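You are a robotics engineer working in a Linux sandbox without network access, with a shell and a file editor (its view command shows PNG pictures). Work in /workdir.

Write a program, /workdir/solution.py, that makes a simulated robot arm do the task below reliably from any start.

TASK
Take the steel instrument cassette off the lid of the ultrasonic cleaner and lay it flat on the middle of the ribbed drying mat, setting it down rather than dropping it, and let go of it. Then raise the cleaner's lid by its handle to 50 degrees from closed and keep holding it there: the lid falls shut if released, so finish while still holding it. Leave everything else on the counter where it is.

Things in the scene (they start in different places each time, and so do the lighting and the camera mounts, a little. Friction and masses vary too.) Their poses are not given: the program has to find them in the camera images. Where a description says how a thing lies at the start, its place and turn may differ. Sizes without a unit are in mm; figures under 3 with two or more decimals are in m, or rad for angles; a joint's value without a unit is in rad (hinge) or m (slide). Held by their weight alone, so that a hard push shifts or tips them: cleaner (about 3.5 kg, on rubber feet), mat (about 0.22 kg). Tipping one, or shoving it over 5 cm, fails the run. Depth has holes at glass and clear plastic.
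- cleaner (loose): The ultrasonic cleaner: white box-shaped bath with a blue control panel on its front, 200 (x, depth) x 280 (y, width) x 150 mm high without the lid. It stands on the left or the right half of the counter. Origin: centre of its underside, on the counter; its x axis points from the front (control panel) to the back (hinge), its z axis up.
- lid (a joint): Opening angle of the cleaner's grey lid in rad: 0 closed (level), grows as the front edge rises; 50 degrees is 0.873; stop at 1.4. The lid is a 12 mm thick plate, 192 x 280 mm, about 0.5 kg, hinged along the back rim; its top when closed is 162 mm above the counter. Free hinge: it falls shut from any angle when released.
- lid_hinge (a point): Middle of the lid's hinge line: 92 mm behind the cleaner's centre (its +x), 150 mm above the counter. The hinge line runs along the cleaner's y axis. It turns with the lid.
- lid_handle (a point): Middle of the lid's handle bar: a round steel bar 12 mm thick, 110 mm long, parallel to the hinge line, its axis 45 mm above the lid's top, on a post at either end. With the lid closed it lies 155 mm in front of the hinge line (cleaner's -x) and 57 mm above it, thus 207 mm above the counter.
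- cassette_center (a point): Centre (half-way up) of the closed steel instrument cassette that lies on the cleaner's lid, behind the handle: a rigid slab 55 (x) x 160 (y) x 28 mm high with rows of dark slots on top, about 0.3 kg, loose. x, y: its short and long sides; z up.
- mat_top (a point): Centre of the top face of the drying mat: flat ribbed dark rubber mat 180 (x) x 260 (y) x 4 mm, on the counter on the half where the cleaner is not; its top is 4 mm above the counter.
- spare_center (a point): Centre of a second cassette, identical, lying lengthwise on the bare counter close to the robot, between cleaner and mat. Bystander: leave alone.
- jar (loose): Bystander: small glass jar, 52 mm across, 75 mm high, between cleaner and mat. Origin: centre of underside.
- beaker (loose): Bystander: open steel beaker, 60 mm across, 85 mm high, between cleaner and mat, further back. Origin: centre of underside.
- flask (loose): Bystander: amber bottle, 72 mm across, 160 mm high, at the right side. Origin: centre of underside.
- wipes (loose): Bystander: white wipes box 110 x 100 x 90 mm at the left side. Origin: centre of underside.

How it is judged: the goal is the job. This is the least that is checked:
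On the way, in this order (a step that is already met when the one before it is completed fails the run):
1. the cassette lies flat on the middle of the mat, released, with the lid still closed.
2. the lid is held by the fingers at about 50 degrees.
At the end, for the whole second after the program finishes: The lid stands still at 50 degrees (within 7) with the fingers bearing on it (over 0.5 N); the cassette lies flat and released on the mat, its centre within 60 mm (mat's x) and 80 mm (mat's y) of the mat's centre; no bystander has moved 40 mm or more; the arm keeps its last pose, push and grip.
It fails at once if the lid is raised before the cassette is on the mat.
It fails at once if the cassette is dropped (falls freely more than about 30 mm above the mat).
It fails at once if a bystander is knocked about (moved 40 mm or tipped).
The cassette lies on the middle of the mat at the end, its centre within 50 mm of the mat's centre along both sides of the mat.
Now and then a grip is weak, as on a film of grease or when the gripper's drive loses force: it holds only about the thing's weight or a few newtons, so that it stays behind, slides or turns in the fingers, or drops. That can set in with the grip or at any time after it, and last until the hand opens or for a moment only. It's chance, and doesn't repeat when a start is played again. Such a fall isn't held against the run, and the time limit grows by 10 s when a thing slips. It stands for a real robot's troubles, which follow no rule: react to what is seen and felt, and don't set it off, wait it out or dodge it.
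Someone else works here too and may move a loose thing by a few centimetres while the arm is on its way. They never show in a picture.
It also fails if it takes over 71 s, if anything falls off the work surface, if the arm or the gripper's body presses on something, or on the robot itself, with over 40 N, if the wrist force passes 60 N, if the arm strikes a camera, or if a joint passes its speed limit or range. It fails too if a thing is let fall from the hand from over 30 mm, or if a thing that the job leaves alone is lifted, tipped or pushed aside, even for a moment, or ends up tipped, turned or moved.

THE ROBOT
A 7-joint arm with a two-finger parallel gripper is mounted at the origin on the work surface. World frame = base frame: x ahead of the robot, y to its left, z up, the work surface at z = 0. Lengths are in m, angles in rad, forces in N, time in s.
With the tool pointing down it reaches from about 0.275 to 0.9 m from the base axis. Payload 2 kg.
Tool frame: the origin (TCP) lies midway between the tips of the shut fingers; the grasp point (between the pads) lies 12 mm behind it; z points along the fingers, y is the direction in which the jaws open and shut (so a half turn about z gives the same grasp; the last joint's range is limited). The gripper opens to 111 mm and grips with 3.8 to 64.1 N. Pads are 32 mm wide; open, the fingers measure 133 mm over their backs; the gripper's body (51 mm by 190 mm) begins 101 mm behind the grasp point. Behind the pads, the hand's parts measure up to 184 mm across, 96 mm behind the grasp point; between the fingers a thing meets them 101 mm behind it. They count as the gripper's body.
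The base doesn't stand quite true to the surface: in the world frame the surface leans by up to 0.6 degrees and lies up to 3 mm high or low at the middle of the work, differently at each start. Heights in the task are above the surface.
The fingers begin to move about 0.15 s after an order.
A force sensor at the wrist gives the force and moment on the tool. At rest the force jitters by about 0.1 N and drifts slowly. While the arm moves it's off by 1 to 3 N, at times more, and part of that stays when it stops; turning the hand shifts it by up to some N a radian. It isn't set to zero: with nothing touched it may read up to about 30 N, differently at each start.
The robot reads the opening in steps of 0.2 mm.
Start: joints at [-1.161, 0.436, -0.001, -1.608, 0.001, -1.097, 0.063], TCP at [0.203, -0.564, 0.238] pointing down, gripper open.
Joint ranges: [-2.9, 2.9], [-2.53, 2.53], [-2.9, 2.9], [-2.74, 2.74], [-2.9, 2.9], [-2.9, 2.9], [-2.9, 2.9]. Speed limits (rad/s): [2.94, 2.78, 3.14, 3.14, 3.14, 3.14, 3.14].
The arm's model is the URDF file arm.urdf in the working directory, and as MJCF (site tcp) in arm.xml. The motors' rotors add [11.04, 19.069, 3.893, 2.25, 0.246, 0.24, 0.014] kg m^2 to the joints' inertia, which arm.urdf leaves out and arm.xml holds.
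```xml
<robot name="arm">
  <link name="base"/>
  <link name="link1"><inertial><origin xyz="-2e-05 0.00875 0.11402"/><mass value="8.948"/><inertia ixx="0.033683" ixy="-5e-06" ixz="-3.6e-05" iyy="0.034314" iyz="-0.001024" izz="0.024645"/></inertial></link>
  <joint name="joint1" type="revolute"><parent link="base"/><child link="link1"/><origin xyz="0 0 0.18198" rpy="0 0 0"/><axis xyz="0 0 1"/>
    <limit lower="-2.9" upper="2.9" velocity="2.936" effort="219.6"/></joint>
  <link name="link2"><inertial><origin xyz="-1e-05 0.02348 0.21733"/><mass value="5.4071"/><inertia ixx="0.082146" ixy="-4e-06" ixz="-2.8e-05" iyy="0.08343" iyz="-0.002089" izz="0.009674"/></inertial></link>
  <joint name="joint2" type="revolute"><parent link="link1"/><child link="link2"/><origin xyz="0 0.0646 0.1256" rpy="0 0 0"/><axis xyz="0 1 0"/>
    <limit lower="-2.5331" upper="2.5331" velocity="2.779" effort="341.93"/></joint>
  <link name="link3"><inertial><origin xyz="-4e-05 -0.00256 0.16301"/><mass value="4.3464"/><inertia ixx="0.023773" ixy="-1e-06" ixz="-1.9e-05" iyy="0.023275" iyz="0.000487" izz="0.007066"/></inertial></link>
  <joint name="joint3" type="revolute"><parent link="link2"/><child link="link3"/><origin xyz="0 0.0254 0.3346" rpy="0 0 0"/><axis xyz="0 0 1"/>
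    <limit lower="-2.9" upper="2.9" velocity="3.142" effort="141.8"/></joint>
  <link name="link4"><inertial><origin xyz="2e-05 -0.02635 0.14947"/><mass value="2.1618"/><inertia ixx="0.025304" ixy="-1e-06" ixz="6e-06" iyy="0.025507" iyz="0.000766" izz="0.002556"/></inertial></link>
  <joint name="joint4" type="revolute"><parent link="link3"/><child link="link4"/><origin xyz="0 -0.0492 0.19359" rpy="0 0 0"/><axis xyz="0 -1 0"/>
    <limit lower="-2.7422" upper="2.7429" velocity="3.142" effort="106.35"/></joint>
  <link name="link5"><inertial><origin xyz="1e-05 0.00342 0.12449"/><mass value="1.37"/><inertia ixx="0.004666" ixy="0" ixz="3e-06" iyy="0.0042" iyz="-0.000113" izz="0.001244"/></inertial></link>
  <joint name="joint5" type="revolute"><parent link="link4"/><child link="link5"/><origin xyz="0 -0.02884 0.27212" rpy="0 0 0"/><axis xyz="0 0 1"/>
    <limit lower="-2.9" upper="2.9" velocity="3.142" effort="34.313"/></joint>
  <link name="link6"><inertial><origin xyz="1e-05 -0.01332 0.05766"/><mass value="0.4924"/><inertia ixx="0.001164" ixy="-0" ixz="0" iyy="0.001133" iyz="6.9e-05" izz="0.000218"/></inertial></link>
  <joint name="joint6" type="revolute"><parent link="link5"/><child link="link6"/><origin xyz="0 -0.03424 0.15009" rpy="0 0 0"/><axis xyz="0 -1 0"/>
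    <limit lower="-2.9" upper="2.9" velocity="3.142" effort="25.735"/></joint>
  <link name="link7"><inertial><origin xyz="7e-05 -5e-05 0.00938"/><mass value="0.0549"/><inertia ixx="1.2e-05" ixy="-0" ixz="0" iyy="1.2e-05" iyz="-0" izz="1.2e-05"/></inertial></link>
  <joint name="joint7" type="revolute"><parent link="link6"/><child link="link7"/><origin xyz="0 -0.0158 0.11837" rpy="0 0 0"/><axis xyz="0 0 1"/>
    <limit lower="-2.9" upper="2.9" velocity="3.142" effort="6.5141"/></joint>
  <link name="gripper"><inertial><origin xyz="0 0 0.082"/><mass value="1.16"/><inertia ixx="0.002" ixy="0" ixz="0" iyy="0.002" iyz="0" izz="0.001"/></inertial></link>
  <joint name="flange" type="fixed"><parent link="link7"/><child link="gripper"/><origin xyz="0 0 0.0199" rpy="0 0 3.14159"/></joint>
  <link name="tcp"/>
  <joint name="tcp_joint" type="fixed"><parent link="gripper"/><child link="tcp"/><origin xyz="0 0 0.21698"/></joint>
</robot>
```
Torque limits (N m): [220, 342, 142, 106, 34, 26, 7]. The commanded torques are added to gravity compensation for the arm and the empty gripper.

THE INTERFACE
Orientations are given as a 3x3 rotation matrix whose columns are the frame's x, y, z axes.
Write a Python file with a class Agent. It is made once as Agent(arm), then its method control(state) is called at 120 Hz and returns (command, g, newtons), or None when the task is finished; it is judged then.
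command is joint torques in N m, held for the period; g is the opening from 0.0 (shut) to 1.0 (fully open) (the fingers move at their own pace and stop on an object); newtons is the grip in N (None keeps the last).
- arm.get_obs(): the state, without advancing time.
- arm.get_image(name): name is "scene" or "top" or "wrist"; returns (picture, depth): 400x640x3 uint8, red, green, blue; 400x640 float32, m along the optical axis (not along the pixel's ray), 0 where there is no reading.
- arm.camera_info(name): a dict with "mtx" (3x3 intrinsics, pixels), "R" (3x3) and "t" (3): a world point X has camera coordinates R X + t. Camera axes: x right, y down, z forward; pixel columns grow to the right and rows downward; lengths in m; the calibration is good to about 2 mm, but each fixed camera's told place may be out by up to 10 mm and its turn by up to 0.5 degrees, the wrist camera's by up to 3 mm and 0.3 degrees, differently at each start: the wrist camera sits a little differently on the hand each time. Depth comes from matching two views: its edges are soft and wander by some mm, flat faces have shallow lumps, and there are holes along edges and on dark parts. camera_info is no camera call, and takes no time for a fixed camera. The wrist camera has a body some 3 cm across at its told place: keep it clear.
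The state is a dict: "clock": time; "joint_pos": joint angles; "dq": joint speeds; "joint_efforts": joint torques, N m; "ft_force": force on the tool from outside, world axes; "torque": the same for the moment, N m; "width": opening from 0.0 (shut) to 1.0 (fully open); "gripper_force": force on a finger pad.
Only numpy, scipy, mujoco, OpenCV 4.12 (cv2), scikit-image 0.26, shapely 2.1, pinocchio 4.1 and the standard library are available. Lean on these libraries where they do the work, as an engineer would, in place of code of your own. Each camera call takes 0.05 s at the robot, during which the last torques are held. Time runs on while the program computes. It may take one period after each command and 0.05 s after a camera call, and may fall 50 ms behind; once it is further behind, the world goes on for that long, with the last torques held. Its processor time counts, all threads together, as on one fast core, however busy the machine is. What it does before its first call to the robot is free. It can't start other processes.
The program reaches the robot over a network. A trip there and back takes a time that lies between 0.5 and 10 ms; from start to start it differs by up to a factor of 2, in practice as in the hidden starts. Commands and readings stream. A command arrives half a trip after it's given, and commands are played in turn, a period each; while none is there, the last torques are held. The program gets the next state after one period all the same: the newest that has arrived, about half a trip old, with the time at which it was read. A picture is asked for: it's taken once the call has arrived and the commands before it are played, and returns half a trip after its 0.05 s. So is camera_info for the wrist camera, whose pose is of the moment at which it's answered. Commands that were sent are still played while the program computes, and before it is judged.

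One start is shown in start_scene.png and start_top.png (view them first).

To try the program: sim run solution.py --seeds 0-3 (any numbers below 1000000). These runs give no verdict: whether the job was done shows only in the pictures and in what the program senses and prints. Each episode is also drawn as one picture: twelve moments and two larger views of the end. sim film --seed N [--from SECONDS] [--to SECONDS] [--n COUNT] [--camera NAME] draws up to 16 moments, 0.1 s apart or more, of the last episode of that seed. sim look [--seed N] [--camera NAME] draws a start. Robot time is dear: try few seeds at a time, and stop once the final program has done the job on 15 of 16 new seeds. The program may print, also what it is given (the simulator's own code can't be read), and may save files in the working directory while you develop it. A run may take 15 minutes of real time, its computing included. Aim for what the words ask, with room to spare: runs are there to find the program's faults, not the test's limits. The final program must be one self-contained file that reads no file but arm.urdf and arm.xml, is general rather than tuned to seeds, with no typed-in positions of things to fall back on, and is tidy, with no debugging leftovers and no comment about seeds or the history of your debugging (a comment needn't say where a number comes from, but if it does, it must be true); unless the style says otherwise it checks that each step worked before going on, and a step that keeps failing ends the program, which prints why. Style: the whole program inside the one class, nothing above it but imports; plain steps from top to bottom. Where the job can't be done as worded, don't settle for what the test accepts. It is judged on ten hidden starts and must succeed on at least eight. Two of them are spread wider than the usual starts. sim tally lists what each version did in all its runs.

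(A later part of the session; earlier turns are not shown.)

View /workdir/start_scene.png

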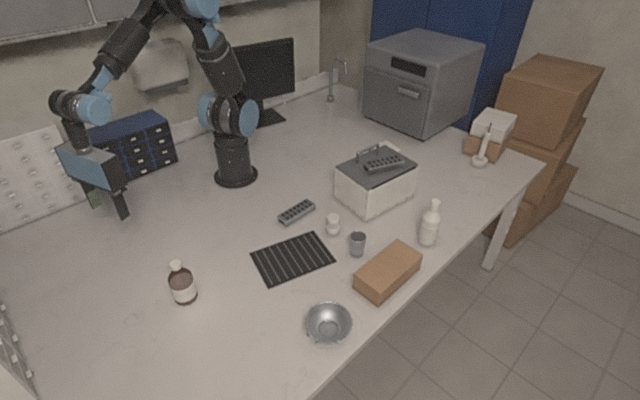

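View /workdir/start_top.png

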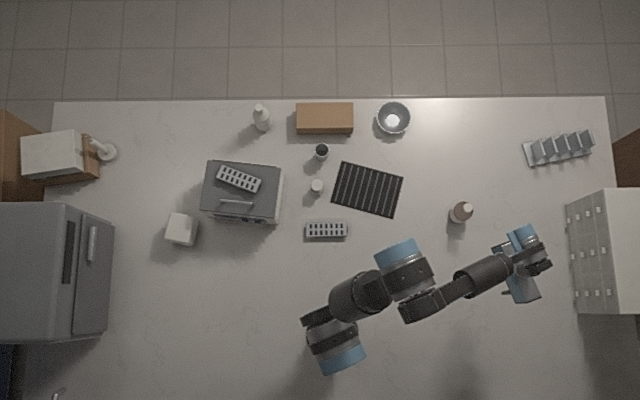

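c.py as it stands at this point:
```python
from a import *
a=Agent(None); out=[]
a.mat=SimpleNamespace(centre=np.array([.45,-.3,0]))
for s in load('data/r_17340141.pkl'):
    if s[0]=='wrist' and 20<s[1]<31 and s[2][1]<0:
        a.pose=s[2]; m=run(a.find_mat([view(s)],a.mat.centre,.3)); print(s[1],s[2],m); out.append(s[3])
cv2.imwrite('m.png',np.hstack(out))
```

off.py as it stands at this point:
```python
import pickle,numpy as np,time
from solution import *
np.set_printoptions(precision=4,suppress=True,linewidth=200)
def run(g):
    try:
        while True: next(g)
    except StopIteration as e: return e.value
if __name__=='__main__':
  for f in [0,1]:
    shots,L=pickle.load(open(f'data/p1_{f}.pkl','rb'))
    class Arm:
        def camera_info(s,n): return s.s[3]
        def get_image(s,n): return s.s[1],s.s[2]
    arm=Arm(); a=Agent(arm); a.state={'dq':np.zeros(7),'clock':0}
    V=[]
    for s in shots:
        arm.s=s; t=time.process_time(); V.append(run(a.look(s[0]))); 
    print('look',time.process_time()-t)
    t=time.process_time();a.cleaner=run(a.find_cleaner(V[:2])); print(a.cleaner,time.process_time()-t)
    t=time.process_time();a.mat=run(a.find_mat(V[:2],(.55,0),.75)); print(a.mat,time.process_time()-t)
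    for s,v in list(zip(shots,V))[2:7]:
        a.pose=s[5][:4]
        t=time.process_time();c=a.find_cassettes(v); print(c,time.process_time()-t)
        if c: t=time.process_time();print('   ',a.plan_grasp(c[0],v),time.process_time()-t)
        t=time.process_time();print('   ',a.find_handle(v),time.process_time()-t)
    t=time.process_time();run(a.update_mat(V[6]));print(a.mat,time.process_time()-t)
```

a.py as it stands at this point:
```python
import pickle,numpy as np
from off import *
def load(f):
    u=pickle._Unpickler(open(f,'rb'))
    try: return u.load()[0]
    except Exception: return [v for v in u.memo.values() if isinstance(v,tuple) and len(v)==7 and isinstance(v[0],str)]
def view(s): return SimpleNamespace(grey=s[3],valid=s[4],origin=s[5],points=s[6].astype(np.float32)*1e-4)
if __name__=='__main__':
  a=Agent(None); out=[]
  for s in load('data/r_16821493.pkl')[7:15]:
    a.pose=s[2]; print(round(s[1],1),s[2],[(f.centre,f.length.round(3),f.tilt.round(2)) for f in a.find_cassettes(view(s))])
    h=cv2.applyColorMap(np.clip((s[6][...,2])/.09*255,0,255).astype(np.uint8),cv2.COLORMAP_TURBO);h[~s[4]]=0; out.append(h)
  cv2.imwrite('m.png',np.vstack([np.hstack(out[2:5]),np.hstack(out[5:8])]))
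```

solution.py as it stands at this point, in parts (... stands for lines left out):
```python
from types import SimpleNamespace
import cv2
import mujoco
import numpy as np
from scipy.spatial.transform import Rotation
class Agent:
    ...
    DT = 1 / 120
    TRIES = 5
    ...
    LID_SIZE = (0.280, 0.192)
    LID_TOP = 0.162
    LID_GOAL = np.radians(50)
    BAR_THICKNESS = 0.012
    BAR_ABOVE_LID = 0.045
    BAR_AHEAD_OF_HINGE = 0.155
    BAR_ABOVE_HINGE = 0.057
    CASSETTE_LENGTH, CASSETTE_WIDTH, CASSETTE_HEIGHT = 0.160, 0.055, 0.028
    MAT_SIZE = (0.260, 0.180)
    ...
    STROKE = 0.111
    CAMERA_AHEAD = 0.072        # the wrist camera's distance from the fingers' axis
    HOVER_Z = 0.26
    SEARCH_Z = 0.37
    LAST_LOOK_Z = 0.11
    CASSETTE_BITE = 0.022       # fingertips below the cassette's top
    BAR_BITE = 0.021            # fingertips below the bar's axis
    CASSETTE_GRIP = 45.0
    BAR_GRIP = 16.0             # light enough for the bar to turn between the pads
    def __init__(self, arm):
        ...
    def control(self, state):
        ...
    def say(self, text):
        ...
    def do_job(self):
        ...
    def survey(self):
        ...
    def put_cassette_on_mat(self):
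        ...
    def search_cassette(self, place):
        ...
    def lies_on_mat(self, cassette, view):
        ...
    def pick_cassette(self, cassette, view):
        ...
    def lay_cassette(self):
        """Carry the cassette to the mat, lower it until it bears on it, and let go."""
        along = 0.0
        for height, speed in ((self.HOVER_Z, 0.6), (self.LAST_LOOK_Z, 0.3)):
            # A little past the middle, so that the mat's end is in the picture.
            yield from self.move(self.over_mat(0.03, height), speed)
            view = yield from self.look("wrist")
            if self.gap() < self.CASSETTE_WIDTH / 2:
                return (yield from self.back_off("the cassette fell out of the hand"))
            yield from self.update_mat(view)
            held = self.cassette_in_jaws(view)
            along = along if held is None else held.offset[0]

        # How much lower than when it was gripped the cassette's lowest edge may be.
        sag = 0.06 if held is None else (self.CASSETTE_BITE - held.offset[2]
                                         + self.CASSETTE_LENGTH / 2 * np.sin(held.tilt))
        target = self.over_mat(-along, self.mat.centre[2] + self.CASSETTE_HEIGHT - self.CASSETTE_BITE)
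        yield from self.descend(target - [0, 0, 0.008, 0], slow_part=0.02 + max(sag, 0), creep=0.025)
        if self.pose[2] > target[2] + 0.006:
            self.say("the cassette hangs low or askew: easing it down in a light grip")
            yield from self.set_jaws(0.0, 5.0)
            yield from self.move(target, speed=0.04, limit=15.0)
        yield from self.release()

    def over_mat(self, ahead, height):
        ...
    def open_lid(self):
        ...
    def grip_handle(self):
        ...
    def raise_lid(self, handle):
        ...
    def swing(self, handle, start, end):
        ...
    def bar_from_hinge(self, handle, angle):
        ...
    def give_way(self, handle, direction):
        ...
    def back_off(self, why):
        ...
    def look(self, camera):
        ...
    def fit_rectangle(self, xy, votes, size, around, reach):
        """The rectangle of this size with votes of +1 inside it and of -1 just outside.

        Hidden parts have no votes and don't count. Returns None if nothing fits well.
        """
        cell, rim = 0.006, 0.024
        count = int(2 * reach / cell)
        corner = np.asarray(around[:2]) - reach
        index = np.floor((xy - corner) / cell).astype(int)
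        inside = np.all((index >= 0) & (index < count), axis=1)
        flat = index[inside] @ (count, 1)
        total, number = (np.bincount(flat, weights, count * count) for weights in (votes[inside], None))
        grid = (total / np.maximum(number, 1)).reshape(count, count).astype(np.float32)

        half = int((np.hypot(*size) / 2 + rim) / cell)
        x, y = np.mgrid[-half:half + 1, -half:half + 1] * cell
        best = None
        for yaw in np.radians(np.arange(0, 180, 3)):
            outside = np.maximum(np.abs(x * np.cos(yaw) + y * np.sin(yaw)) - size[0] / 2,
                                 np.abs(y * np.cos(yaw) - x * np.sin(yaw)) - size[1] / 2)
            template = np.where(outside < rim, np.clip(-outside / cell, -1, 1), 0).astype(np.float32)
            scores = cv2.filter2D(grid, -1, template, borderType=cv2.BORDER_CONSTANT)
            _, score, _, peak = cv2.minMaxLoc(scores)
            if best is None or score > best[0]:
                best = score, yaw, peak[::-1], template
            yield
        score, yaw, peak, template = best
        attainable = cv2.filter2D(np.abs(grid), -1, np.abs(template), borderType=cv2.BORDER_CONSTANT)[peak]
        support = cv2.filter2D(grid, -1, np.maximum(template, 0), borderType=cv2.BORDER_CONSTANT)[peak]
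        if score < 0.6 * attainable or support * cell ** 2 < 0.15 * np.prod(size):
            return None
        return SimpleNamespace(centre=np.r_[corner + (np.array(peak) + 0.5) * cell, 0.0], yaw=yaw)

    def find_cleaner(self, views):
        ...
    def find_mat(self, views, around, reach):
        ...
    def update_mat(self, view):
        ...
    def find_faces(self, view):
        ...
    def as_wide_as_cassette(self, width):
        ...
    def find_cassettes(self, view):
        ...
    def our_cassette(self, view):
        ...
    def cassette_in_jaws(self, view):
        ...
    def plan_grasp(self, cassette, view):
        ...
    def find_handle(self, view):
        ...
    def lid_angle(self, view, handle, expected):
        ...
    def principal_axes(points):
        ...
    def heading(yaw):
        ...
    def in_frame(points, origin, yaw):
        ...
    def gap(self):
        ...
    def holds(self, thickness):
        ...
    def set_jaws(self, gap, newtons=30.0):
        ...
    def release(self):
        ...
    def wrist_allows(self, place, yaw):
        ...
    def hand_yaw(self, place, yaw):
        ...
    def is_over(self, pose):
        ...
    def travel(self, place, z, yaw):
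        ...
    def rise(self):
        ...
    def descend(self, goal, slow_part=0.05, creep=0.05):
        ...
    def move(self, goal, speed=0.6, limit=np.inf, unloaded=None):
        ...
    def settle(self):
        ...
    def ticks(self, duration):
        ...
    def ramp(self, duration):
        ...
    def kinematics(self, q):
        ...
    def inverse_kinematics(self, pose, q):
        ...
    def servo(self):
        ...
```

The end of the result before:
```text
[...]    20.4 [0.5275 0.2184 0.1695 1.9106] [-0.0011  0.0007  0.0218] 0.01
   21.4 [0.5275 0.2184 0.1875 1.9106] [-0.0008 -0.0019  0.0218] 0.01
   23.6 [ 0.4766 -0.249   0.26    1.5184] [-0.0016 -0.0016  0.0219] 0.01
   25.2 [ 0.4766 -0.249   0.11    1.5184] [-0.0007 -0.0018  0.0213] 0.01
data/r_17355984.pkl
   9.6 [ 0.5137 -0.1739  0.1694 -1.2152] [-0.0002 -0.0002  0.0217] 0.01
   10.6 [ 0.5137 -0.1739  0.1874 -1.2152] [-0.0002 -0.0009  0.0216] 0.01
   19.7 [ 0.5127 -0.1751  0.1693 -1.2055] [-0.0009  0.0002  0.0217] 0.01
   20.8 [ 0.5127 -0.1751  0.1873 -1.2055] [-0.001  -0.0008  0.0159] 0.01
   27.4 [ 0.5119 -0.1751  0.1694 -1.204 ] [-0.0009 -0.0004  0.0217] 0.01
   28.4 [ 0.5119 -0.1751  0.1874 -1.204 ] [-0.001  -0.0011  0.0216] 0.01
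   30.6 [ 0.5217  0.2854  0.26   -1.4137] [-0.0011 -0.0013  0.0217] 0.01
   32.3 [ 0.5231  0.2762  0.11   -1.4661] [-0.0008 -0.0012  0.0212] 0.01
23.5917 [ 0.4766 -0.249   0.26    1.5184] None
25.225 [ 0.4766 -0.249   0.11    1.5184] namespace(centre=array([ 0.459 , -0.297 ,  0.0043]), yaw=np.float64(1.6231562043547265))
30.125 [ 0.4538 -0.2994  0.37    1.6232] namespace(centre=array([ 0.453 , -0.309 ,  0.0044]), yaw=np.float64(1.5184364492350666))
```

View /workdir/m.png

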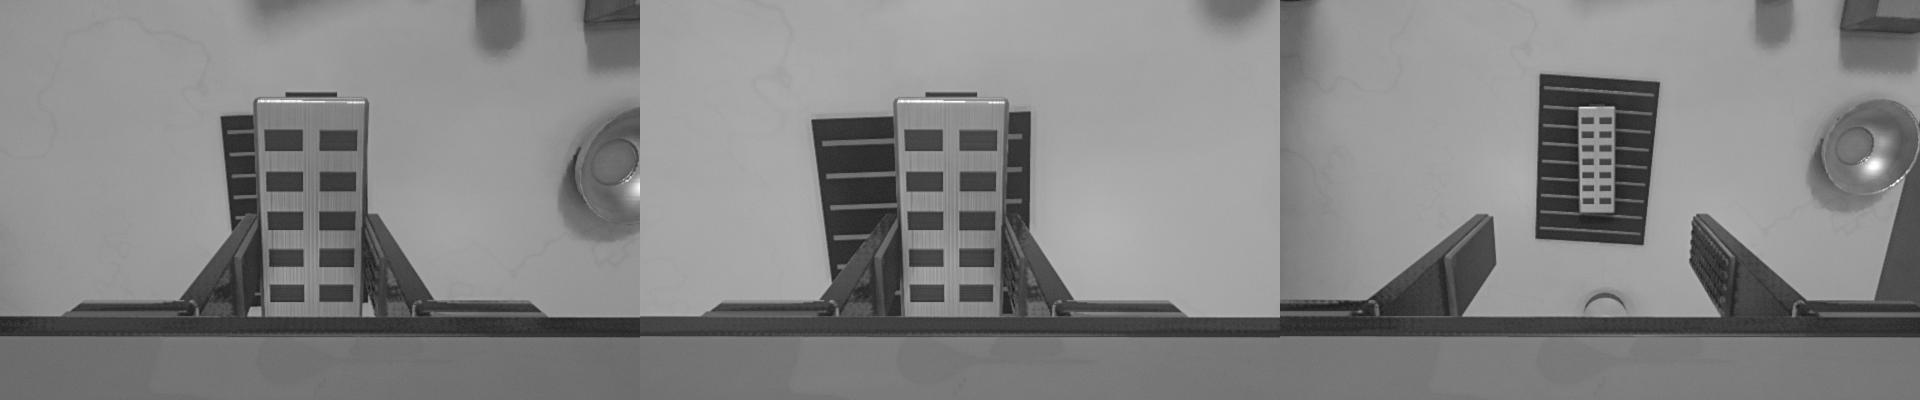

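```bash
cd /workdir; python - <<'E'
s=open('solution.py').read()
def rep(a,b,n=1):
    global s
    assert s.count(a)==n,a
    s=s.replace(a,b)
a=s.index('        best = None\n'); b=s.index('        return SimpleNamespace(centre=np.r_[corner')
s=s[:a]+'''        def sums(image, template):
            return cv2.filter2D(image, -1, template.astype(np.float32), borderType=cv2.BORDER_CONSTANT)

        best = None
        for yaw in np.radians(np.arange(0, 180, 3)):
            outside = np.maximum(np.abs(x * np.cos(yaw) + y * np.sin(yaw)) - size[0] / 2,
                                 np.abs(y * np.cos(yaw) - x * np.sin(yaw)) - size[1] / 2)
            body = np.clip(0.5 - outside / cell, 0, 1)
            scores = sums(grid, body)
            yield
            scores -= sums(np.maximum(grid, 0), (outside < rim) - body)
            _, score, _, peak = cv2.minMaxLoc(scores)
            if best is None or score > best[0]:
                best = score, yaw, peak[::-1], body
            yield
        score, yaw, peak, body = best
        if score < 0.5 * sums(np.abs(grid), body)[peak] or score < 0.07 * body.sum():
            return None
'''+s[b:]
rep('''        x, y = np.mgrid[-half:half + 1, -half:half + 1] * cell
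''','''        x, y = np.mgrid[-half:half + 1, -half:half + 1] * cell

''')
rep('''The rectangle of this size with votes of +1 inside it and of -1 just outside.''','''The rectangle of this size that best covers the votes of +1 and leaves out those of -1.''')
rep('self.over_mat(0.03, height)','self.over_mat(0.015, height)')
open('solution.py','w').write(s)
E
python c.py; python off.py | grep -E "^namespace"; cat > d.py <<'E'
from a import *
import glob
a=Agent(None)
for f in glob.glob('data/r_*'):
  S=load(f); V=[view(s) for s in S[:2]]
  print(run(a.find_cleaner(V))); m=run(a.find_mat(V,(.55,0),.75)); print(m)
  for s in S[2:]: 
    r=run(a.find_mat([view(s)],m.centre,.3)); print('  ',round(s[1],1),s[2],r and (r.centre,round(r.yaw,2)))
E
python d.py
```

```text
23.5917 [ 0.4766 -0.249   0.26    1.5184] namespace(centre=array([ 0.453 , -0.309 ,  0.0047]), yaw=np.float64(1.5707963267948966))
25.225 [ 0.4766 -0.249   0.11    1.5184] namespace(centre=array([ 0.453 , -0.309 ,  0.0044]), yaw=np.float64(1.5707963267948966))
30.125 [ 0.4538 -0.2994  0.37    1.6232] namespace(centre=array([ 0.453 , -0.309 ,  0.0044]), yaw=np.float64(1.5707963267948966))
namespace(centre=array([0.565, 0.321, 0.   ]), yaw=np.float64(1.3089969389957472)) 0.5710001569999998
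namespace(centre=array([ 0.607 , -0.141 ,  0.0066]), yaw=np.float64(1.3089969389957472)) 0.580416247
namespace(centre=array([ 0.604 , -0.144 ,  0.0014]), yaw=np.float64(1.3089969389957472)) 0.2904665980000001
namespace(centre=array([ 0.577, -0.171,  0.   ]), yaw=np.float64(1.8325957145940461)) 0.5342674059999997
namespace(centre=array([ 0.601 ,  0.375 , -0.0026]), yaw=np.float64(1.5184364492350666)) 0.5929198070000004
namespace(centre=array([0.61  , 0.354 , 0.0008]), yaw=np.float64(1.5184364492350666)) 0.2444780980000001
namespace(centre=array([ 0.493, -0.159,  0.   ]), yaw=np.float64(1.8325957145940461))
namespace(centre=array([0.517 , 0.315 , 0.0041]), yaw=np.float64(1.7278759594743862))
   4.3 [ 0.505   0.15    0.37   -1.5708] (array([0.52 , 0.312, 0.004]), np.float64(1.68))
   5.6 [ 0.493  -0.159   0.37   -1.5708] None
   6.5 [ 0.5131 -0.1747  0.26   -1.2177] None
   9.6 [ 0.5137 -0.1739  0.1694 -1.2152] None
   10.6 [ 0.5137 -0.1739  0.1874 -1.2152] None
   15.5 [ 0.5137 -0.1739  0.37   -1.2152] None
   16.7 [ 0.5129 -0.1752  0.26   -1.2333] None
   19.7 [ 0.5127 -0.1751  0.1693 -1.2055] None
   20.8 [ 0.5127 -0.1751  0.1873 -1.2055] None
   23.2 [ 0.5124 -0.1747  0.37   -1.2055] None
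   24.4 [ 0.5128 -0.1754  0.26   -1.1913] None
   27.4 [ 0.5119 -0.1751  0.1694 -1.204 ] None
   28.4 [ 0.5119 -0.1751  0.1874 -1.204 ] None
   30.6 [ 0.5217  0.2854  0.26   -1.4137] (array([0.52  , 0.312 , 0.0041]), np.float64(1.68))
   32.3 [ 0.5231  0.2762  0.11   -1.4661] (array([0.52  , 0.312 , 0.0036]), np.float64(1.68))
   37.1 [ 0.5171  0.3081  0.37   -1.4137] (array([0.52  , 0.312 , 0.0042]), np.float64(1.73))
   39.2 [ 0.493 -0.159  0.37  -1.309] None
   40.1 [ 0.4355 -0.1779  0.26   -1.3543] None
   43.2 [ 0.4338 -0.1765  0.1877 -1.3526] None
   46.7 [ 0.5017 -0.1615  0.2712 -1.3526] None
   48.1 [ 0.493 -0.159  0.37  -1.309] None
   49.0 [ 0.4347 -0.1763  0.26   -1.3522] None
   52.0 [ 0.4337 -0.177   0.1877 -1.3608] None
   56.6 [ 0.5283 -0.1555  0.2904 -1.3608] None
namespace(centre=array([0.487, 0.201, 0.   ]), yaw=np.float64(1.8325957145940461))
namespace(centre=array([ 0.475 , -0.279 ,  0.0048]), yaw=np.float64(1.5707963267948966))
   5.2 [ 0.481  -0.111   0.37    1.5708] (array([ 0.472 , -0.282 ,  0.0038]), np.float64(1.57))
   6.5 [0.487  0.201  0.37   1.5708] None
   7.4 [0.5252 0.2168 0.26   1.8989] None
   10.5 [0.5254 0.2168 0.1694 1.9059] None
   11.5 [0.5254 0.2168 0.1874 1.9059] None
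   16.4 [0.5254 0.2168 0.37   1.9059] None
   17.3 [0.5273 0.2183 0.26   1.9077] None
   20.4 [0.5275 0.2184 0.1695 1.9106] None
   21.4 [0.5275 0.2184 0.1875 1.9106] None
   23.6 [ 0.4766 -0.249   0.26    1.5184] (array([ 0.454 , -0.306 ,  0.0047]), np.float64(1.57))
   25.2 [ 0.4766 -0.249   0.11    1.5184] (array([ 0.454 , -0.306 ,  0.0044]), np.float64(1.57))
   30.1 [ 0.4538 -0.2994  0.37    1.6232] (array([ 0.454 , -0.306 ,  0.0044]), np.float64(1.57))
   32.4 [0.487  0.201  0.37   1.8326] None
   33.3 [0.4206 0.18   0.26   1.8415] None
   36.4 [0.4204 0.1782 0.188  1.8469] None
   39.8 [0.4837 0.1961 0.2714 1.8469] None
   41.4 [0.487  0.201  0.37   1.8326] None
   42.3 [0.4209 0.1795 0.26   1.8437] None
   45.4 [0.4209 0.1782 0.188  1.848 ] None
   49.9 [0.5126 0.204  0.2898 1.848 ] None
```

```bash
cd /workdir; rm -f data/r_*; sed -n 1,275p solution.py; awk 'length>115' solution.py; sim run solution.py --seeds 100-107
```

```text
from types import SimpleNamespace

import cv2
import mujoco
import numpy as np
from scipy.spatial.transform import Rotation


class Agent:
    """Moves the cassette from the cleaner's lid to the mat, then holds the lid at 50 degrees.

    The job is a generator that yields once per control period. The hand always points
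    down, so its pose is (x, y, z, yaw); the jaws close at right angles to the yaw.
    """

    DT = 1 / 120
    TRIES = 5

    # The things, in m and rad.
    LID_SIZE = (0.280, 0.192)
    LID_TOP = 0.162
    LID_GOAL = np.radians(50)
    BAR_THICKNESS = 0.012
    BAR_ABOVE_LID = 0.045
    BAR_AHEAD_OF_HINGE = 0.155
    BAR_ABOVE_HINGE = 0.057
    CASSETTE_LENGTH, CASSETTE_WIDTH, CASSETTE_HEIGHT = 0.160, 0.055, 0.028
    MAT_SIZE = (0.260, 0.180)

    # The hand.
    STROKE = 0.111
    CAMERA_AHEAD = 0.072        # the wrist camera's distance from the fingers' axis
    HOVER_Z = 0.26
    SEARCH_Z = 0.37
    LAST_LOOK_Z = 0.11
    CASSETTE_BITE = 0.022       # fingertips below the cassette's top
    BAR_BITE = 0.021            # fingertips below the bar's axis
    CASSETTE_GRIP = 45.0
    BAR_GRIP = 16.0             # light enough for the bar to turn between the pads

    def __init__(self, arm):
        cv2.setNumThreads(1)
        self.arm = arm
        self.model = mujoco.MjModel.from_xml_path("arm.xml")
        self.data = mujoco.MjData(self.model)
        self.state = self.pose = self.q_ref = self.force = None
        self.dq_ref, self.integral = np.zeros(7), np.zeros(7)
        self.gap_order, self.grip_order = self.STROKE, 30.0
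        self.cleaner = self.mat = self.spare = None
        self.job = self.do_job()

    def control(self, state):
        self.state = state
        if self.pose is None:
            position, rotation, _ = self.kinematics(state["joint_pos"])
            self.pose = np.r_[position, np.arctan2(rotation[1, 0], rotation[0, 0])]
            self.q_ref = self.inverse_kinematics(self.pose, np.array(state["joint_pos"]))
            self.force = np.array(state["ft_force"])
        self.force = self.force + 0.3 * (state["ft_force"] - self.force)
        try:
            next(self.job)
        except StopIteration:
            return None
        except RuntimeError as reason:
            self.say(f"giving up: {reason}")
            return None
        return self.servo(), self.gap_order / self.STROKE, self.grip_order

    def say(self, text):
        print(f"{self.state['clock']:5.1f} s  {text}")

    # ------------------------------------------------------------------ the job

    def do_job(self):
        yield from self.survey()
        yield from self.put_cassette_on_mat()
        yield from self.open_lid()

    def survey(self):
        """Find cleaner and mat roughly, and note which cassette is the spare."""
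        views = [(yield from self.look("top")), (yield from self.look("scene"))]
        self.cleaner = yield from self.find_cleaner(views)
        self.mat = yield from self.find_mat(views, (0.55, 0.0), 0.75)
        if self.cleaner is None or self.mat is None:
            raise RuntimeError("the fixed cameras don't show both the cleaner and the mat")
        yaw = np.copysign(np.pi / 2, self.cleaner.centre[1])
        between = (self.cleaner.centre + self.mat.centre) / 2
        yield from self.rise()
        yield from self.move(np.r_[(between - self.CAMERA_AHEAD * self.heading(yaw))[:2], self.SEARCH_Z, yaw])
        view = yield from self.look("wrist")
        on_counter = [found for found in self.find_cassettes(view) if found.centre[2] < self.LID_TOP / 2]
        if on_counter:
            self.spare = max(on_counter, key=lambda found: found.whole).centre
        else:
            self.say("the spare cassette is not in view")

    def put_cassette_on_mat(self):
        place = self.cleaner.centre
        for tries_left in range(self.TRIES, -1, -1):
            cassette, view = yield from self.search_cassette(place)
            if (yield from self.lies_on_mat(cassette, view)):
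                return
            if tries_left and (yield from self.pick_cassette(cassette, view)):
                yield from self.lay_cassette()
            place = self.pose
        raise RuntimeError("the cassette could not be laid on the middle of the mat")

    def search_cassette(self, place):
        """Look at the given place first, then all along the way on which it can have fallen."""
        between = (self.cleaner.centre + self.mat.centre) / 2
        for spot in (place, between, self.cleaner.centre, self.mat.centre):
            yield from self.travel(spot, self.SEARCH_Z, self.pose[3])
            view = yield from self.look("wrist")
            cassette = self.our_cassette(view)
            if cassette is not None:
                return cassette, view
        raise RuntimeError("the cassette is nowhere to be seen")

    def lies_on_mat(self, cassette, view):
        if cassette.centre[2] > self.LID_TOP / 2:
            return False
        yield from self.update_mat(view)
        offset = self.in_frame(cassette.centre, self.mat.centre, self.mat.yaw)
        self.say(f"cassette is {np.round(offset * 1000)} mm from the mat's centre")
        return (cassette.whole and np.abs(offset[:2]).max() < 0.03 and cassette.tilt < 0.06
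                and abs(offset[2] - self.CASSETTE_HEIGHT) < 0.008)

    def pick_cassette(self, cassette, view):
        """Line up over the cassette, grip it across its width and lift it. True if it is held."""
        for _ in range(self.TRIES):
            grasp, gap = self.plan_grasp(cassette, view)
            if cassette.whole and self.is_over(grasp):
                break
            yield from self.move(np.r_[grasp[:2], self.HOVER_Z, grasp[3]])
            view = yield from self.look("wrist")
            cassette = self.our_cassette(view)
            if cassette is None:
                return self.say("lost sight of the cassette")
        else:
            return self.say("could not line up over the cassette")

        yield from self.set_jaws(gap)
        if not (yield from self.descend(grasp)) and self.pose[2] > grasp[2] + 0.008:
            return (yield from self.back_off("the fingers met something on the way down"))
        seen = self.cassette_in_jaws((yield from self.look("wrist")))
        expected = self.in_frame(cassette.centre, grasp, grasp[3])
        if seen is None or np.abs(seen.offset - expected)[:2].max() > 0.012:
            return (yield from self.back_off("the cassette has moved"))

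        yield from self.set_jaws(0.0, self.CASSETTE_GRIP)
        if not self.holds(self.CASSETTE_WIDTH):
            return (yield from self.back_off("no firm grip on the cassette"))
        gripped_at = self.pose.copy()
        yield from self.move(gripped_at + [0, 0, 0.018, 0], speed=0.08)
        lifted = self.cassette_in_jaws((yield from self.look("wrist")))
        firm = (self.holds(self.CASSETTE_WIDTH) and lifted is not None
                and lifted.offset[2] > seen.offset[2] - 0.004 and lifted.tilt < seen.tilt + 0.08)
        if firm:
            yield from self.rise()
            if self.holds(self.CASSETTE_WIDTH):
                return True
        if self.gap() > self.CASSETTE_WIDTH / 2:
            yield from self.descend(gripped_at)
        return (yield from self.back_off("the cassette slips in the fingers"))

    def lay_cassette(self):
        """Carry the cassette to the mat, lower it until it bears on it, and let go."""
        along = 0.0
        for height, speed in ((self.HOVER_Z, 0.6), (self.LAST_LOOK_Z, 0.3)):
            # A little past the middle, so that the mat's end is in the picture.
            yield from self.move(self.over_mat(0.015, height), speed)
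            view = yield from self.look("wrist")
            if self.gap() < self.CASSETTE_WIDTH / 2:
                return (yield from self.back_off("the cassette fell out of the hand"))
            yield from self.update_mat(view)
            held = self.cassette_in_jaws(view)
            along = along if held is None else held.offset[0]

        # How much lower than when it was gripped the cassette's lowest edge may be.
        sag = 0.06 if held is None else (self.CASSETTE_BITE - held.offset[2]
                                         + self.CASSETTE_LENGTH / 2 * np.sin(held.tilt))
        target = self.over_mat(-along, self.mat.centre[2] + self.CASSETTE_HEIGHT - self.CASSETTE_BITE)
        yield from self.descend(target - [0, 0, 0.008, 0], slow_part=0.02 + max(sag, 0), creep=0.025)
        if self.pose[2] > target[2] + 0.006:
            self.say("the cassette hangs low or askew: easing it down in a light grip")
            yield from self.set_jaws(0.0, 5.0)
            yield from self.move(target, speed=0.04, limit=15.0)
        yield from self.release()

    def over_mat(self, ahead, height):
        """The hand's pose in line with the mat, this far ahead of its centre."""
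        yaw = self.hand_yaw(self.mat.centre, self.mat.yaw)
        return np.r_[(self.mat.centre + ahead * self.heading(yaw))[:2], height, yaw]

    def open_lid(self):
        for _ in range(self.TRIES):
            handle = yield from self.grip_handle()
            if handle is not None and (yield from self.raise_lid(handle)):
                return
        raise RuntimeError("the lid could not be raised and held")

    def grip_handle(self):
        """Line up over the bar and close on it. Returns the handle, or None."""
        yield from self.set_jaws(self.STROKE)
        yield from self.travel(self.cleaner.centre, self.SEARCH_Z, self.cleaner.yaw)
        for _ in range(self.TRIES):
            handle = self.find_handle((yield from self.look("wrist")))
            if handle is None:
                return self.say("the handle is not in view")
            grasp = np.r_[handle.centre - [0, 0, self.BAR_BITE], self.hand_yaw(handle.centre, handle.yaw)]
            if self.is_over(grasp):
                break
            yield from self.travel(grasp, self.HOVER_Z, grasp[3])
        else:
            return self.say("could not line up over the handle")

        yield from self.set_jaws(0.06)
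        if not (yield from self.descend(grasp)):
            return (yield from self.back_off("the fingers met something beside the handle"))
        again = self.find_handle((yield from self.look("wrist")))
        if again is None or np.any(np.abs(self.in_frame(again.centre, handle.centre, handle.yaw)[:2])
                                   > (0.02, 0.005)):
            return (yield from self.back_off("the cleaner has moved"))

        handle.unloaded = self.force.copy()
        yield from self.set_jaws(0.02)
        self.gap_order, self.grip_order = 0.0, self.BAR_GRIP
        for _ in self.ticks(0.6):
            self.give_way(handle, handle.back)
            yield
        if not self.holds(self.BAR_THICKNESS):
            return (yield from self.back_off("no firm grip on the handle"))
        return handle

    def raise_lid(self, handle):
        """Swing the lid up and check its angle with the camera. True if it is held there."""
        angle = 0.0
        for _ in range(3):
            angle = yield from self.swing(handle, angle, self.LID_GOAL)
            measured = self.lid_angle((yield from self.look("wrist")), handle, angle)
            if measured is None or not self.holds(self.BAR_THICKNESS):
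                break
            angle = measured
            if abs(angle - self.LID_GOAL) < np.radians(2):
                self.say(f"holding the lid at {np.degrees(angle):.1f} degrees")
                return True
        if self.gap() > self.BAR_THICKNESS / 2:
            yield from self.swing(handle, angle, 0.0)
        return (yield from self.back_off("the lid did not stay in the fingers"))

    def swing(self, handle, start, end):
        """Lead the bar round the hinge; it turns between the pads. Returns the angle reached."""
        angle = start
        for share in self.ramp(0.6 + 3.0 * abs(end - start)):
            before, angle = angle, start + share * (end - start)
            radius = self.bar_from_hinge(handle, angle)
            self.pose[:3] += radius - self.bar_from_hinge(handle, before)
            self.give_way(handle, radius / np.linalg.norm(radius))
            yield
            if self.gap() < self.BAR_THICKNESS / 2 or np.linalg.norm(self.force - handle.unloaded) > 20:
                break
        return angle

    def bar_from_hinge(self, handle, angle):
        ahead, above = self.BAR_AHEAD_OF_HINGE, self.BAR_ABOVE_HINGE
        return ((above * np.sin(angle) - ahead * np.cos(angle)) * handle.back
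                + [0, 0, ahead * np.sin(angle) + above * np.cos(angle)])

    def give_way(self, handle, direction):
        """Yield to force along the direction and along the bar, so the cleaner isn't dragged."""
        for axis in (direction, self.heading(handle.yaw)):
            push = (self.force - handle.unloaded) @ axis
            self.pose[:3] += 0.003 * (push - np.clip(push, -3.0, 3.0)) * self.DT * axis

    def back_off(self, why):
seed 100: ran (34.74 s)
  peaks (forces smoothed over 0.04 s; joint_speed as a share of its limit): {'wrist_N': 10.88, 'joint_speed': 0.51}
  printed:
     23.1 s  cassette is [-3. -3. 28.] mm from the mat's centre
     33.4 s  holding the lid at 50.7 degrees
seed 101: ran (34.52 s)
  peaks (forces smoothed over 0.04 s; joint_speed as a share of its limit): {'wrist_N': 9.33, 'joint_speed': 0.52}
  printed:
     22.7 s  cassette is [ 3. -2. 28.] mm from the mat's centre
     33.2 s  holding the lid at 48.7 degrees
seed 102: ran (34.75 s)
  peaks (forces smoothed over 0.04 s; joint_speed as a share of its limit): {'wrist_N': 10.22, 'joint_speed': 0.4}; upsets: ['mat was moved 26 mm at 15.9 s']
  printed:
     23.1 s  cassette is [ 4.  3. 28.] mm from the mat's centre
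     33.5 s  holding the lid at 49.9 degrees
seed 103: ran (34.11 s)
  peaks (forces smoothed over 0.04 s; joint_speed as a share of its limit): {'wrist_N': 10.6, 'joint_speed': 0.52}; upsets: ['mat was moved 18 mm at 15.2 s']
  printed:
     22.5 s  cassette is [-2.  6. 28.] mm from the mat's centre
     32.8 s  holding the lid at 50.3 degrees
seed 104: ran (34.57 s)
  peaks (forces smoothed over 0.04 s; joint_speed as a share of its limit): {'wrist_N': 10.67, 'joint_speed': 0.45}
  printed:
     23.0 s  cassette is [-2.  3. 28.] mm from the mat's centre
     33.3 s  holding the lid at 50.7 degrees
seed 105: ran (35.11 s)
  peaks (forces smoothed over 0.04 s; joint_speed as a share of its limit): {'wrist_N': 11.04, 'joint_speed': 0.38}; upsets: ['mat was moved 29 mm at 16.4 s']
  printed:
     23.3 s  cassette is [ 3. -6. 28.] mm from the mat's centre
     33.8 s  holding the lid at 50.7 degrees
seed 106: ran (33.6 s)
  peaks (forces smoothed over 0.04 s; joint_speed as a share of its limit): {'wrist_N': 8.89, 'joint_speed': 0.46}
  printed:
     22.0 s  cassette is [-0. -3. 28.] mm from the mat's centre
     32.3 s  holding the lid at 50.0 degrees
seed 107: ran (35.04 s)
  peaks (forces smoothed over 0.04 s; joint_speed as a share of its limit): {'wrist_N': 7.86, 'joint_speed': 0.46}
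  printed:
     23.4 s  cassette is [-0.  4. 28.] mm from the mat's centre
     33.7 s  holding the lid at 50.9 degrees
seed 100 drawn, picture: /workdir/pics/film_26_100.png
seed 101 drawn, picture: /workdir/pics/film_26_101.png
seed 102 drawn, picture: /workdir/pics/film_26_102.png
seed 103 drawn, picture: /workdir/pics/film_26_103.png
seed 104 drawn, picture: /workdir/pics/film_26_104.png
seed 105 drawn, picture: /workdir/pics/film_26_105.png
seed 106 drawn, picture: /workdir/pics/film_26_106.png
seed 107 drawn, picture: /workdir/pics/film_26_107.png
8 run
```

```bash
cd /workdir; sim run solution.py --seeds 108-115; python - <<'E'
import cv2,glob,numpy as np
T=[]
for s in range(100,116):
    im=cv2.imread(glob.glob(f'pics/film_*_{s}.png')[0])
    a=cv2.resize(im[450:675,900:1200],(267,200)); b=cv2.resize(im[760:1000,720:1110],(325,200))
    t=np.hstack([a,b]); cv2.putText(t,str(s),(275,18),0,.6,(0,255,255),2); T.append(t)
T+= [np.zeros_like(T[0])]*2
cv2.imwrite('m.png',np.vstack([np.hstack(T[i:i+3]) for i in range(0,18,3)]))
E
```

View /workdir/m.png

```text
seed 108: ran (35.35 s)
  peaks (forces smoothed over 0.04 s; joint_speed as a share of its limit): {'wrist_N': 10.54, 'joint_speed': 0.55}; upsets: ['mat was moved 27 mm at 16.2 s']
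  printed:
     23.5 s  cassette is [ 2. -3. 28.] mm from the mat's centre
     34.0 s  holding the lid at 49.6 degrees
seed 109: ran (33.91 s)
  peaks (forces smoothed over 0.04 s; joint_speed as a share of its limit): {'wrist_N': 9.36, 'joint_speed': 0.55}
  printed:
     22.1 s  cassette is [ 4.  7. 28.] mm from the mat's centre
     32.6 s  holding the lid at 48.8 degrees
seed 110: ran (34.55 s)
  peaks (forces smoothed over 0.04 s; joint_speed as a share of its limit): {'wrist_N': 6.99, 'joint_speed': 0.32}
  printed:
     23.1 s  cassette is [ 4. -3. 28.] mm from the mat's centre
     33.2 s  holding the lid at 48.9 degrees
seed 111: ran (33.9 s)
  peaks (forces smoothed over 0.04 s; joint_speed as a share of its limit): {'wrist_N': 6.16, 'joint_speed': 0.48}
  printed:
     22.4 s  cassette is [-4.  2. 28.] mm from the mat's centre
     32.6 s  holding the lid at 50.5 degrees
seed 112: ran (34.86 s)
  peaks (forces smoothed over 0.04 s; joint_speed as a share of its limit): {'wrist_N': 13.53, 'joint_speed': 0.43}
  printed:
     23.1 s  cassette is [-4.  3. 28.] mm from the mat's centre
     33.6 s  holding the lid at 49.0 degrees
seed 113: ran (34.32 s)
  peaks (forces smoothed over 0.04 s; joint_speed as a share of its limit): {'wrist_N': 7.22, 'joint_speed': 0.52}
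  printed:
     22.5 s  cassette is [ 2. -1. 28.] mm from the mat's centre
     33.0 s  holding the lid at 50.7 degrees
seed 114: ran (32.95 s)
  peaks (forces smoothed over 0.04 s; joint_speed as a share of its limit): {'wrist_N': 14.56, 'joint_speed': 0.51}
  printed:
     21.4 s  cassette is [-3. -3. 28.] mm from the mat's centre
     31.6 s  holding the lid at 49.7 degrees
seed 115: ran (34.13 s)
  peaks (forces smoothed over 0.04 s; joint_speed as a share of its limit): {'wrist_N': 9.8, 'joint_speed': 0.51}
  printed:
     22.4 s  cassette is [ 0. -4. 28.] mm from the mat's centre
     32.8 s  holding the lid at 49.9 degrees
seed 108 drawn, picture: /workdir/pics/film_34_108.png
seed 109 drawn, picture: /workdir/pics/film_34_109.png
seed 110 drawn, picture: /workdir/pics/film_34_110.png
seed 111 drawn, picture: /workdir/pics/film_34_111.png
seed 112 drawn, picture: /workdir/pics/film_34_112.png
seed 113 drawn, picture: /workdir/pics/film_34_113.png
seed 114 drawn, picture: /workdir/pics/film_34_114.png
seed 115 drawn, picture: /workdir/pics/film_34_115.png
8 run
```

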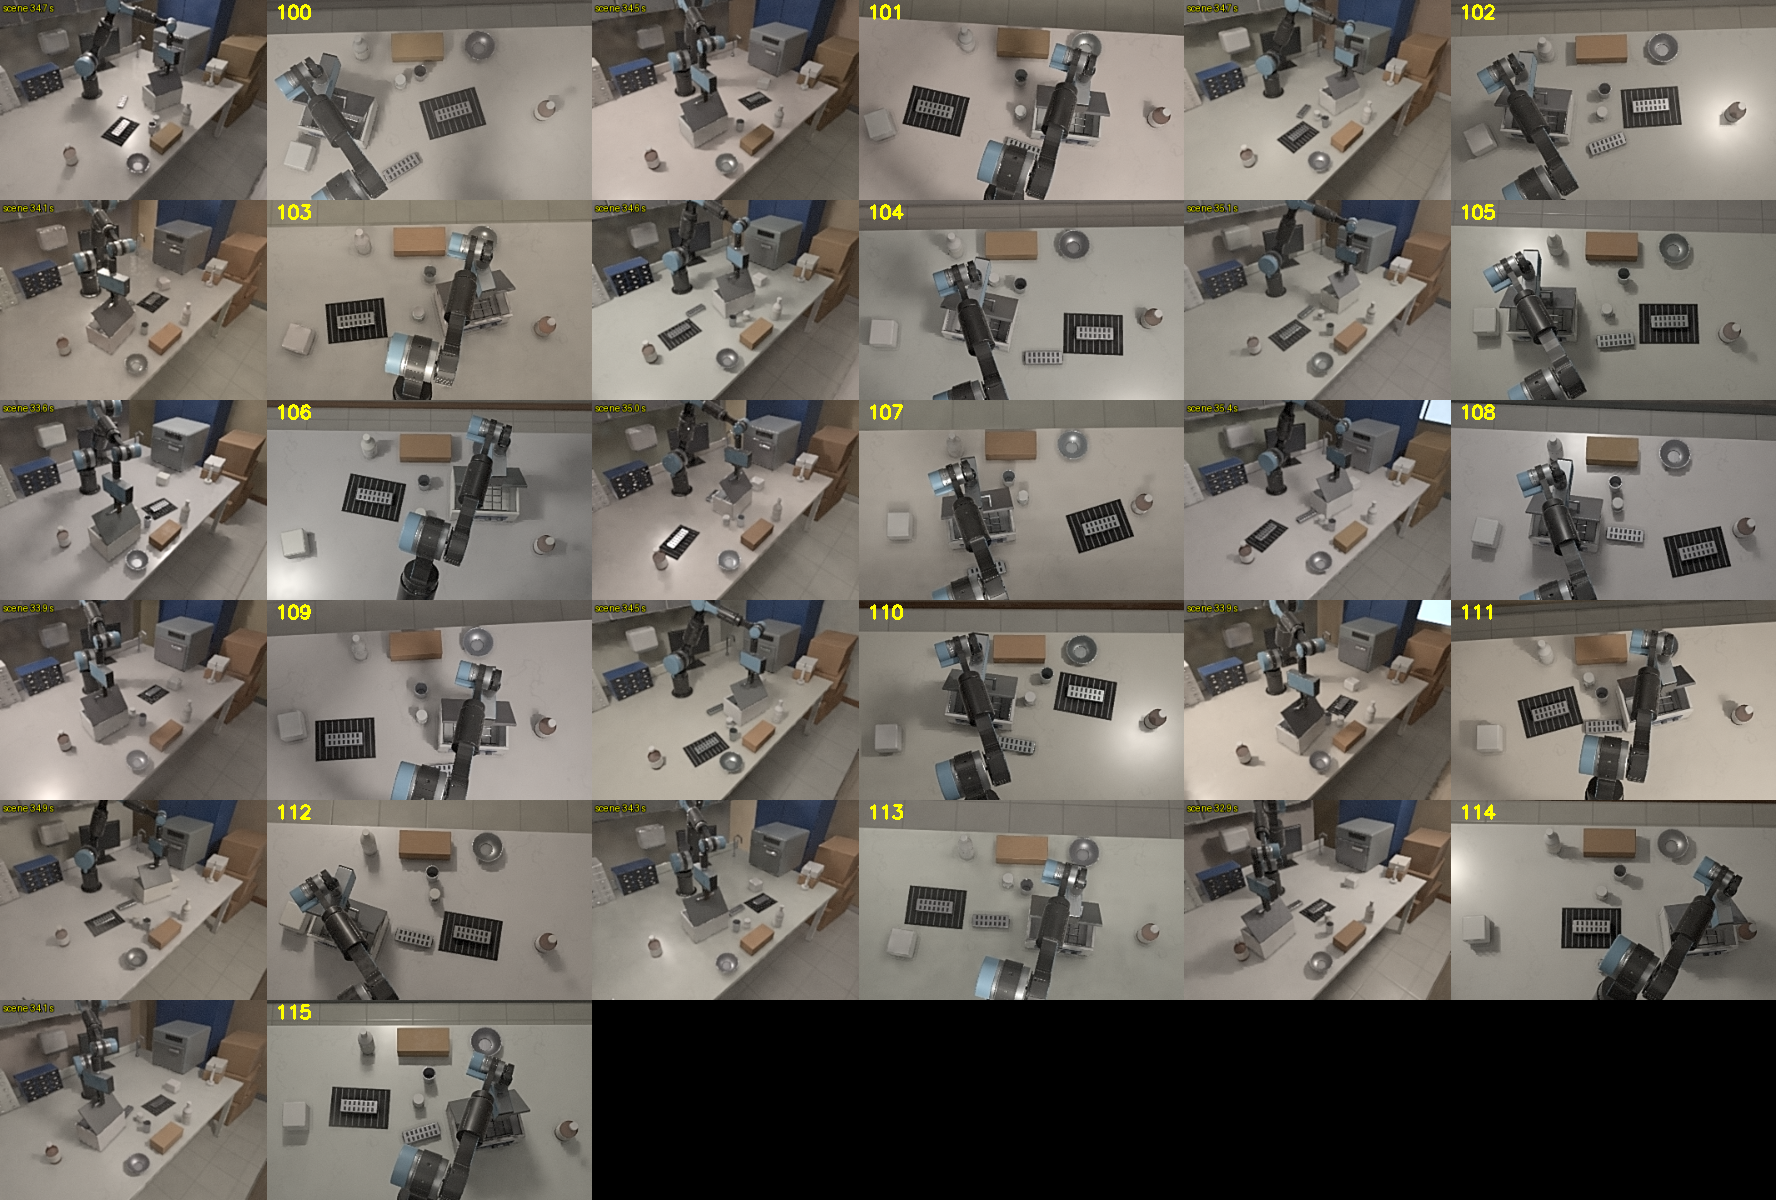

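```bash
cd /workdir; sim tally; rm -rf data __pycache__ a.py b.py c.py d.py lg.py off.py base.py probe?.py dbg*.py inj*.py m.png; ls
```

```text
version 1, probe0.py: 1 runs, on seeds 1; peak wrist force 0 N, highest fall 0 mm, largest shift of a thing to be left alone 0 mm
version 2, probe1.py: 2 runs, on seeds 1-2; peak wrist force 5 N, highest fall 0 mm, largest shift of a thing to be left alone 0 mm
version 3, dbg.py: 2 runs, on seeds 1-2; peak wrist force 16 N, highest fall 0 mm, largest shift of a thing to be left alone 0 mm
version 4, dbg.py: 6 runs, on seeds 3-8; peak wrist force 13 N, highest fall 0 mm, largest shift of a thing to be left alone 0 mm
version 5, injA.py: 1 runs, on seeds 10; peak wrist force 8 N, highest fall 65 mm, largest shift of a thing to be left alone 0 mm
version 6, injB.py: 1 runs, on seeds 11; peak wrist force 8 N, highest fall 212 mm, largest shift of a thing to be left alone 0 mm
version 7, injC.py: 1 runs, on seeds 12; peak wrist force 4 N, highest fall 192 mm, largest shift of a thing to be left alone 6 mm
version 8, injB.py: 1 runs, on seeds 11; peak wrist force 25 N, highest fall 196 mm, largest shift of a thing to be left alone 0 mm
version 9, injC.py: 1 runs, on seeds 12; peak wrist force 10 N, highest fall 182 mm, largest shift of a thing to be left alone 0 mm
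version 10, injD.py: 2 runs, on seeds 13-14; peak wrist force 10 N, highest fall 0 mm, largest shift of a thing to be left alone 0 mm
version 11, solution.py as it stands: 16 runs, on seeds 100-115; peak wrist force 15 N, highest fall 0 mm, largest shift of a thing to be left alone 0 mm
arm.urdf
arm.xml
pics
solution.py
start_scene.png
start_top.png
```

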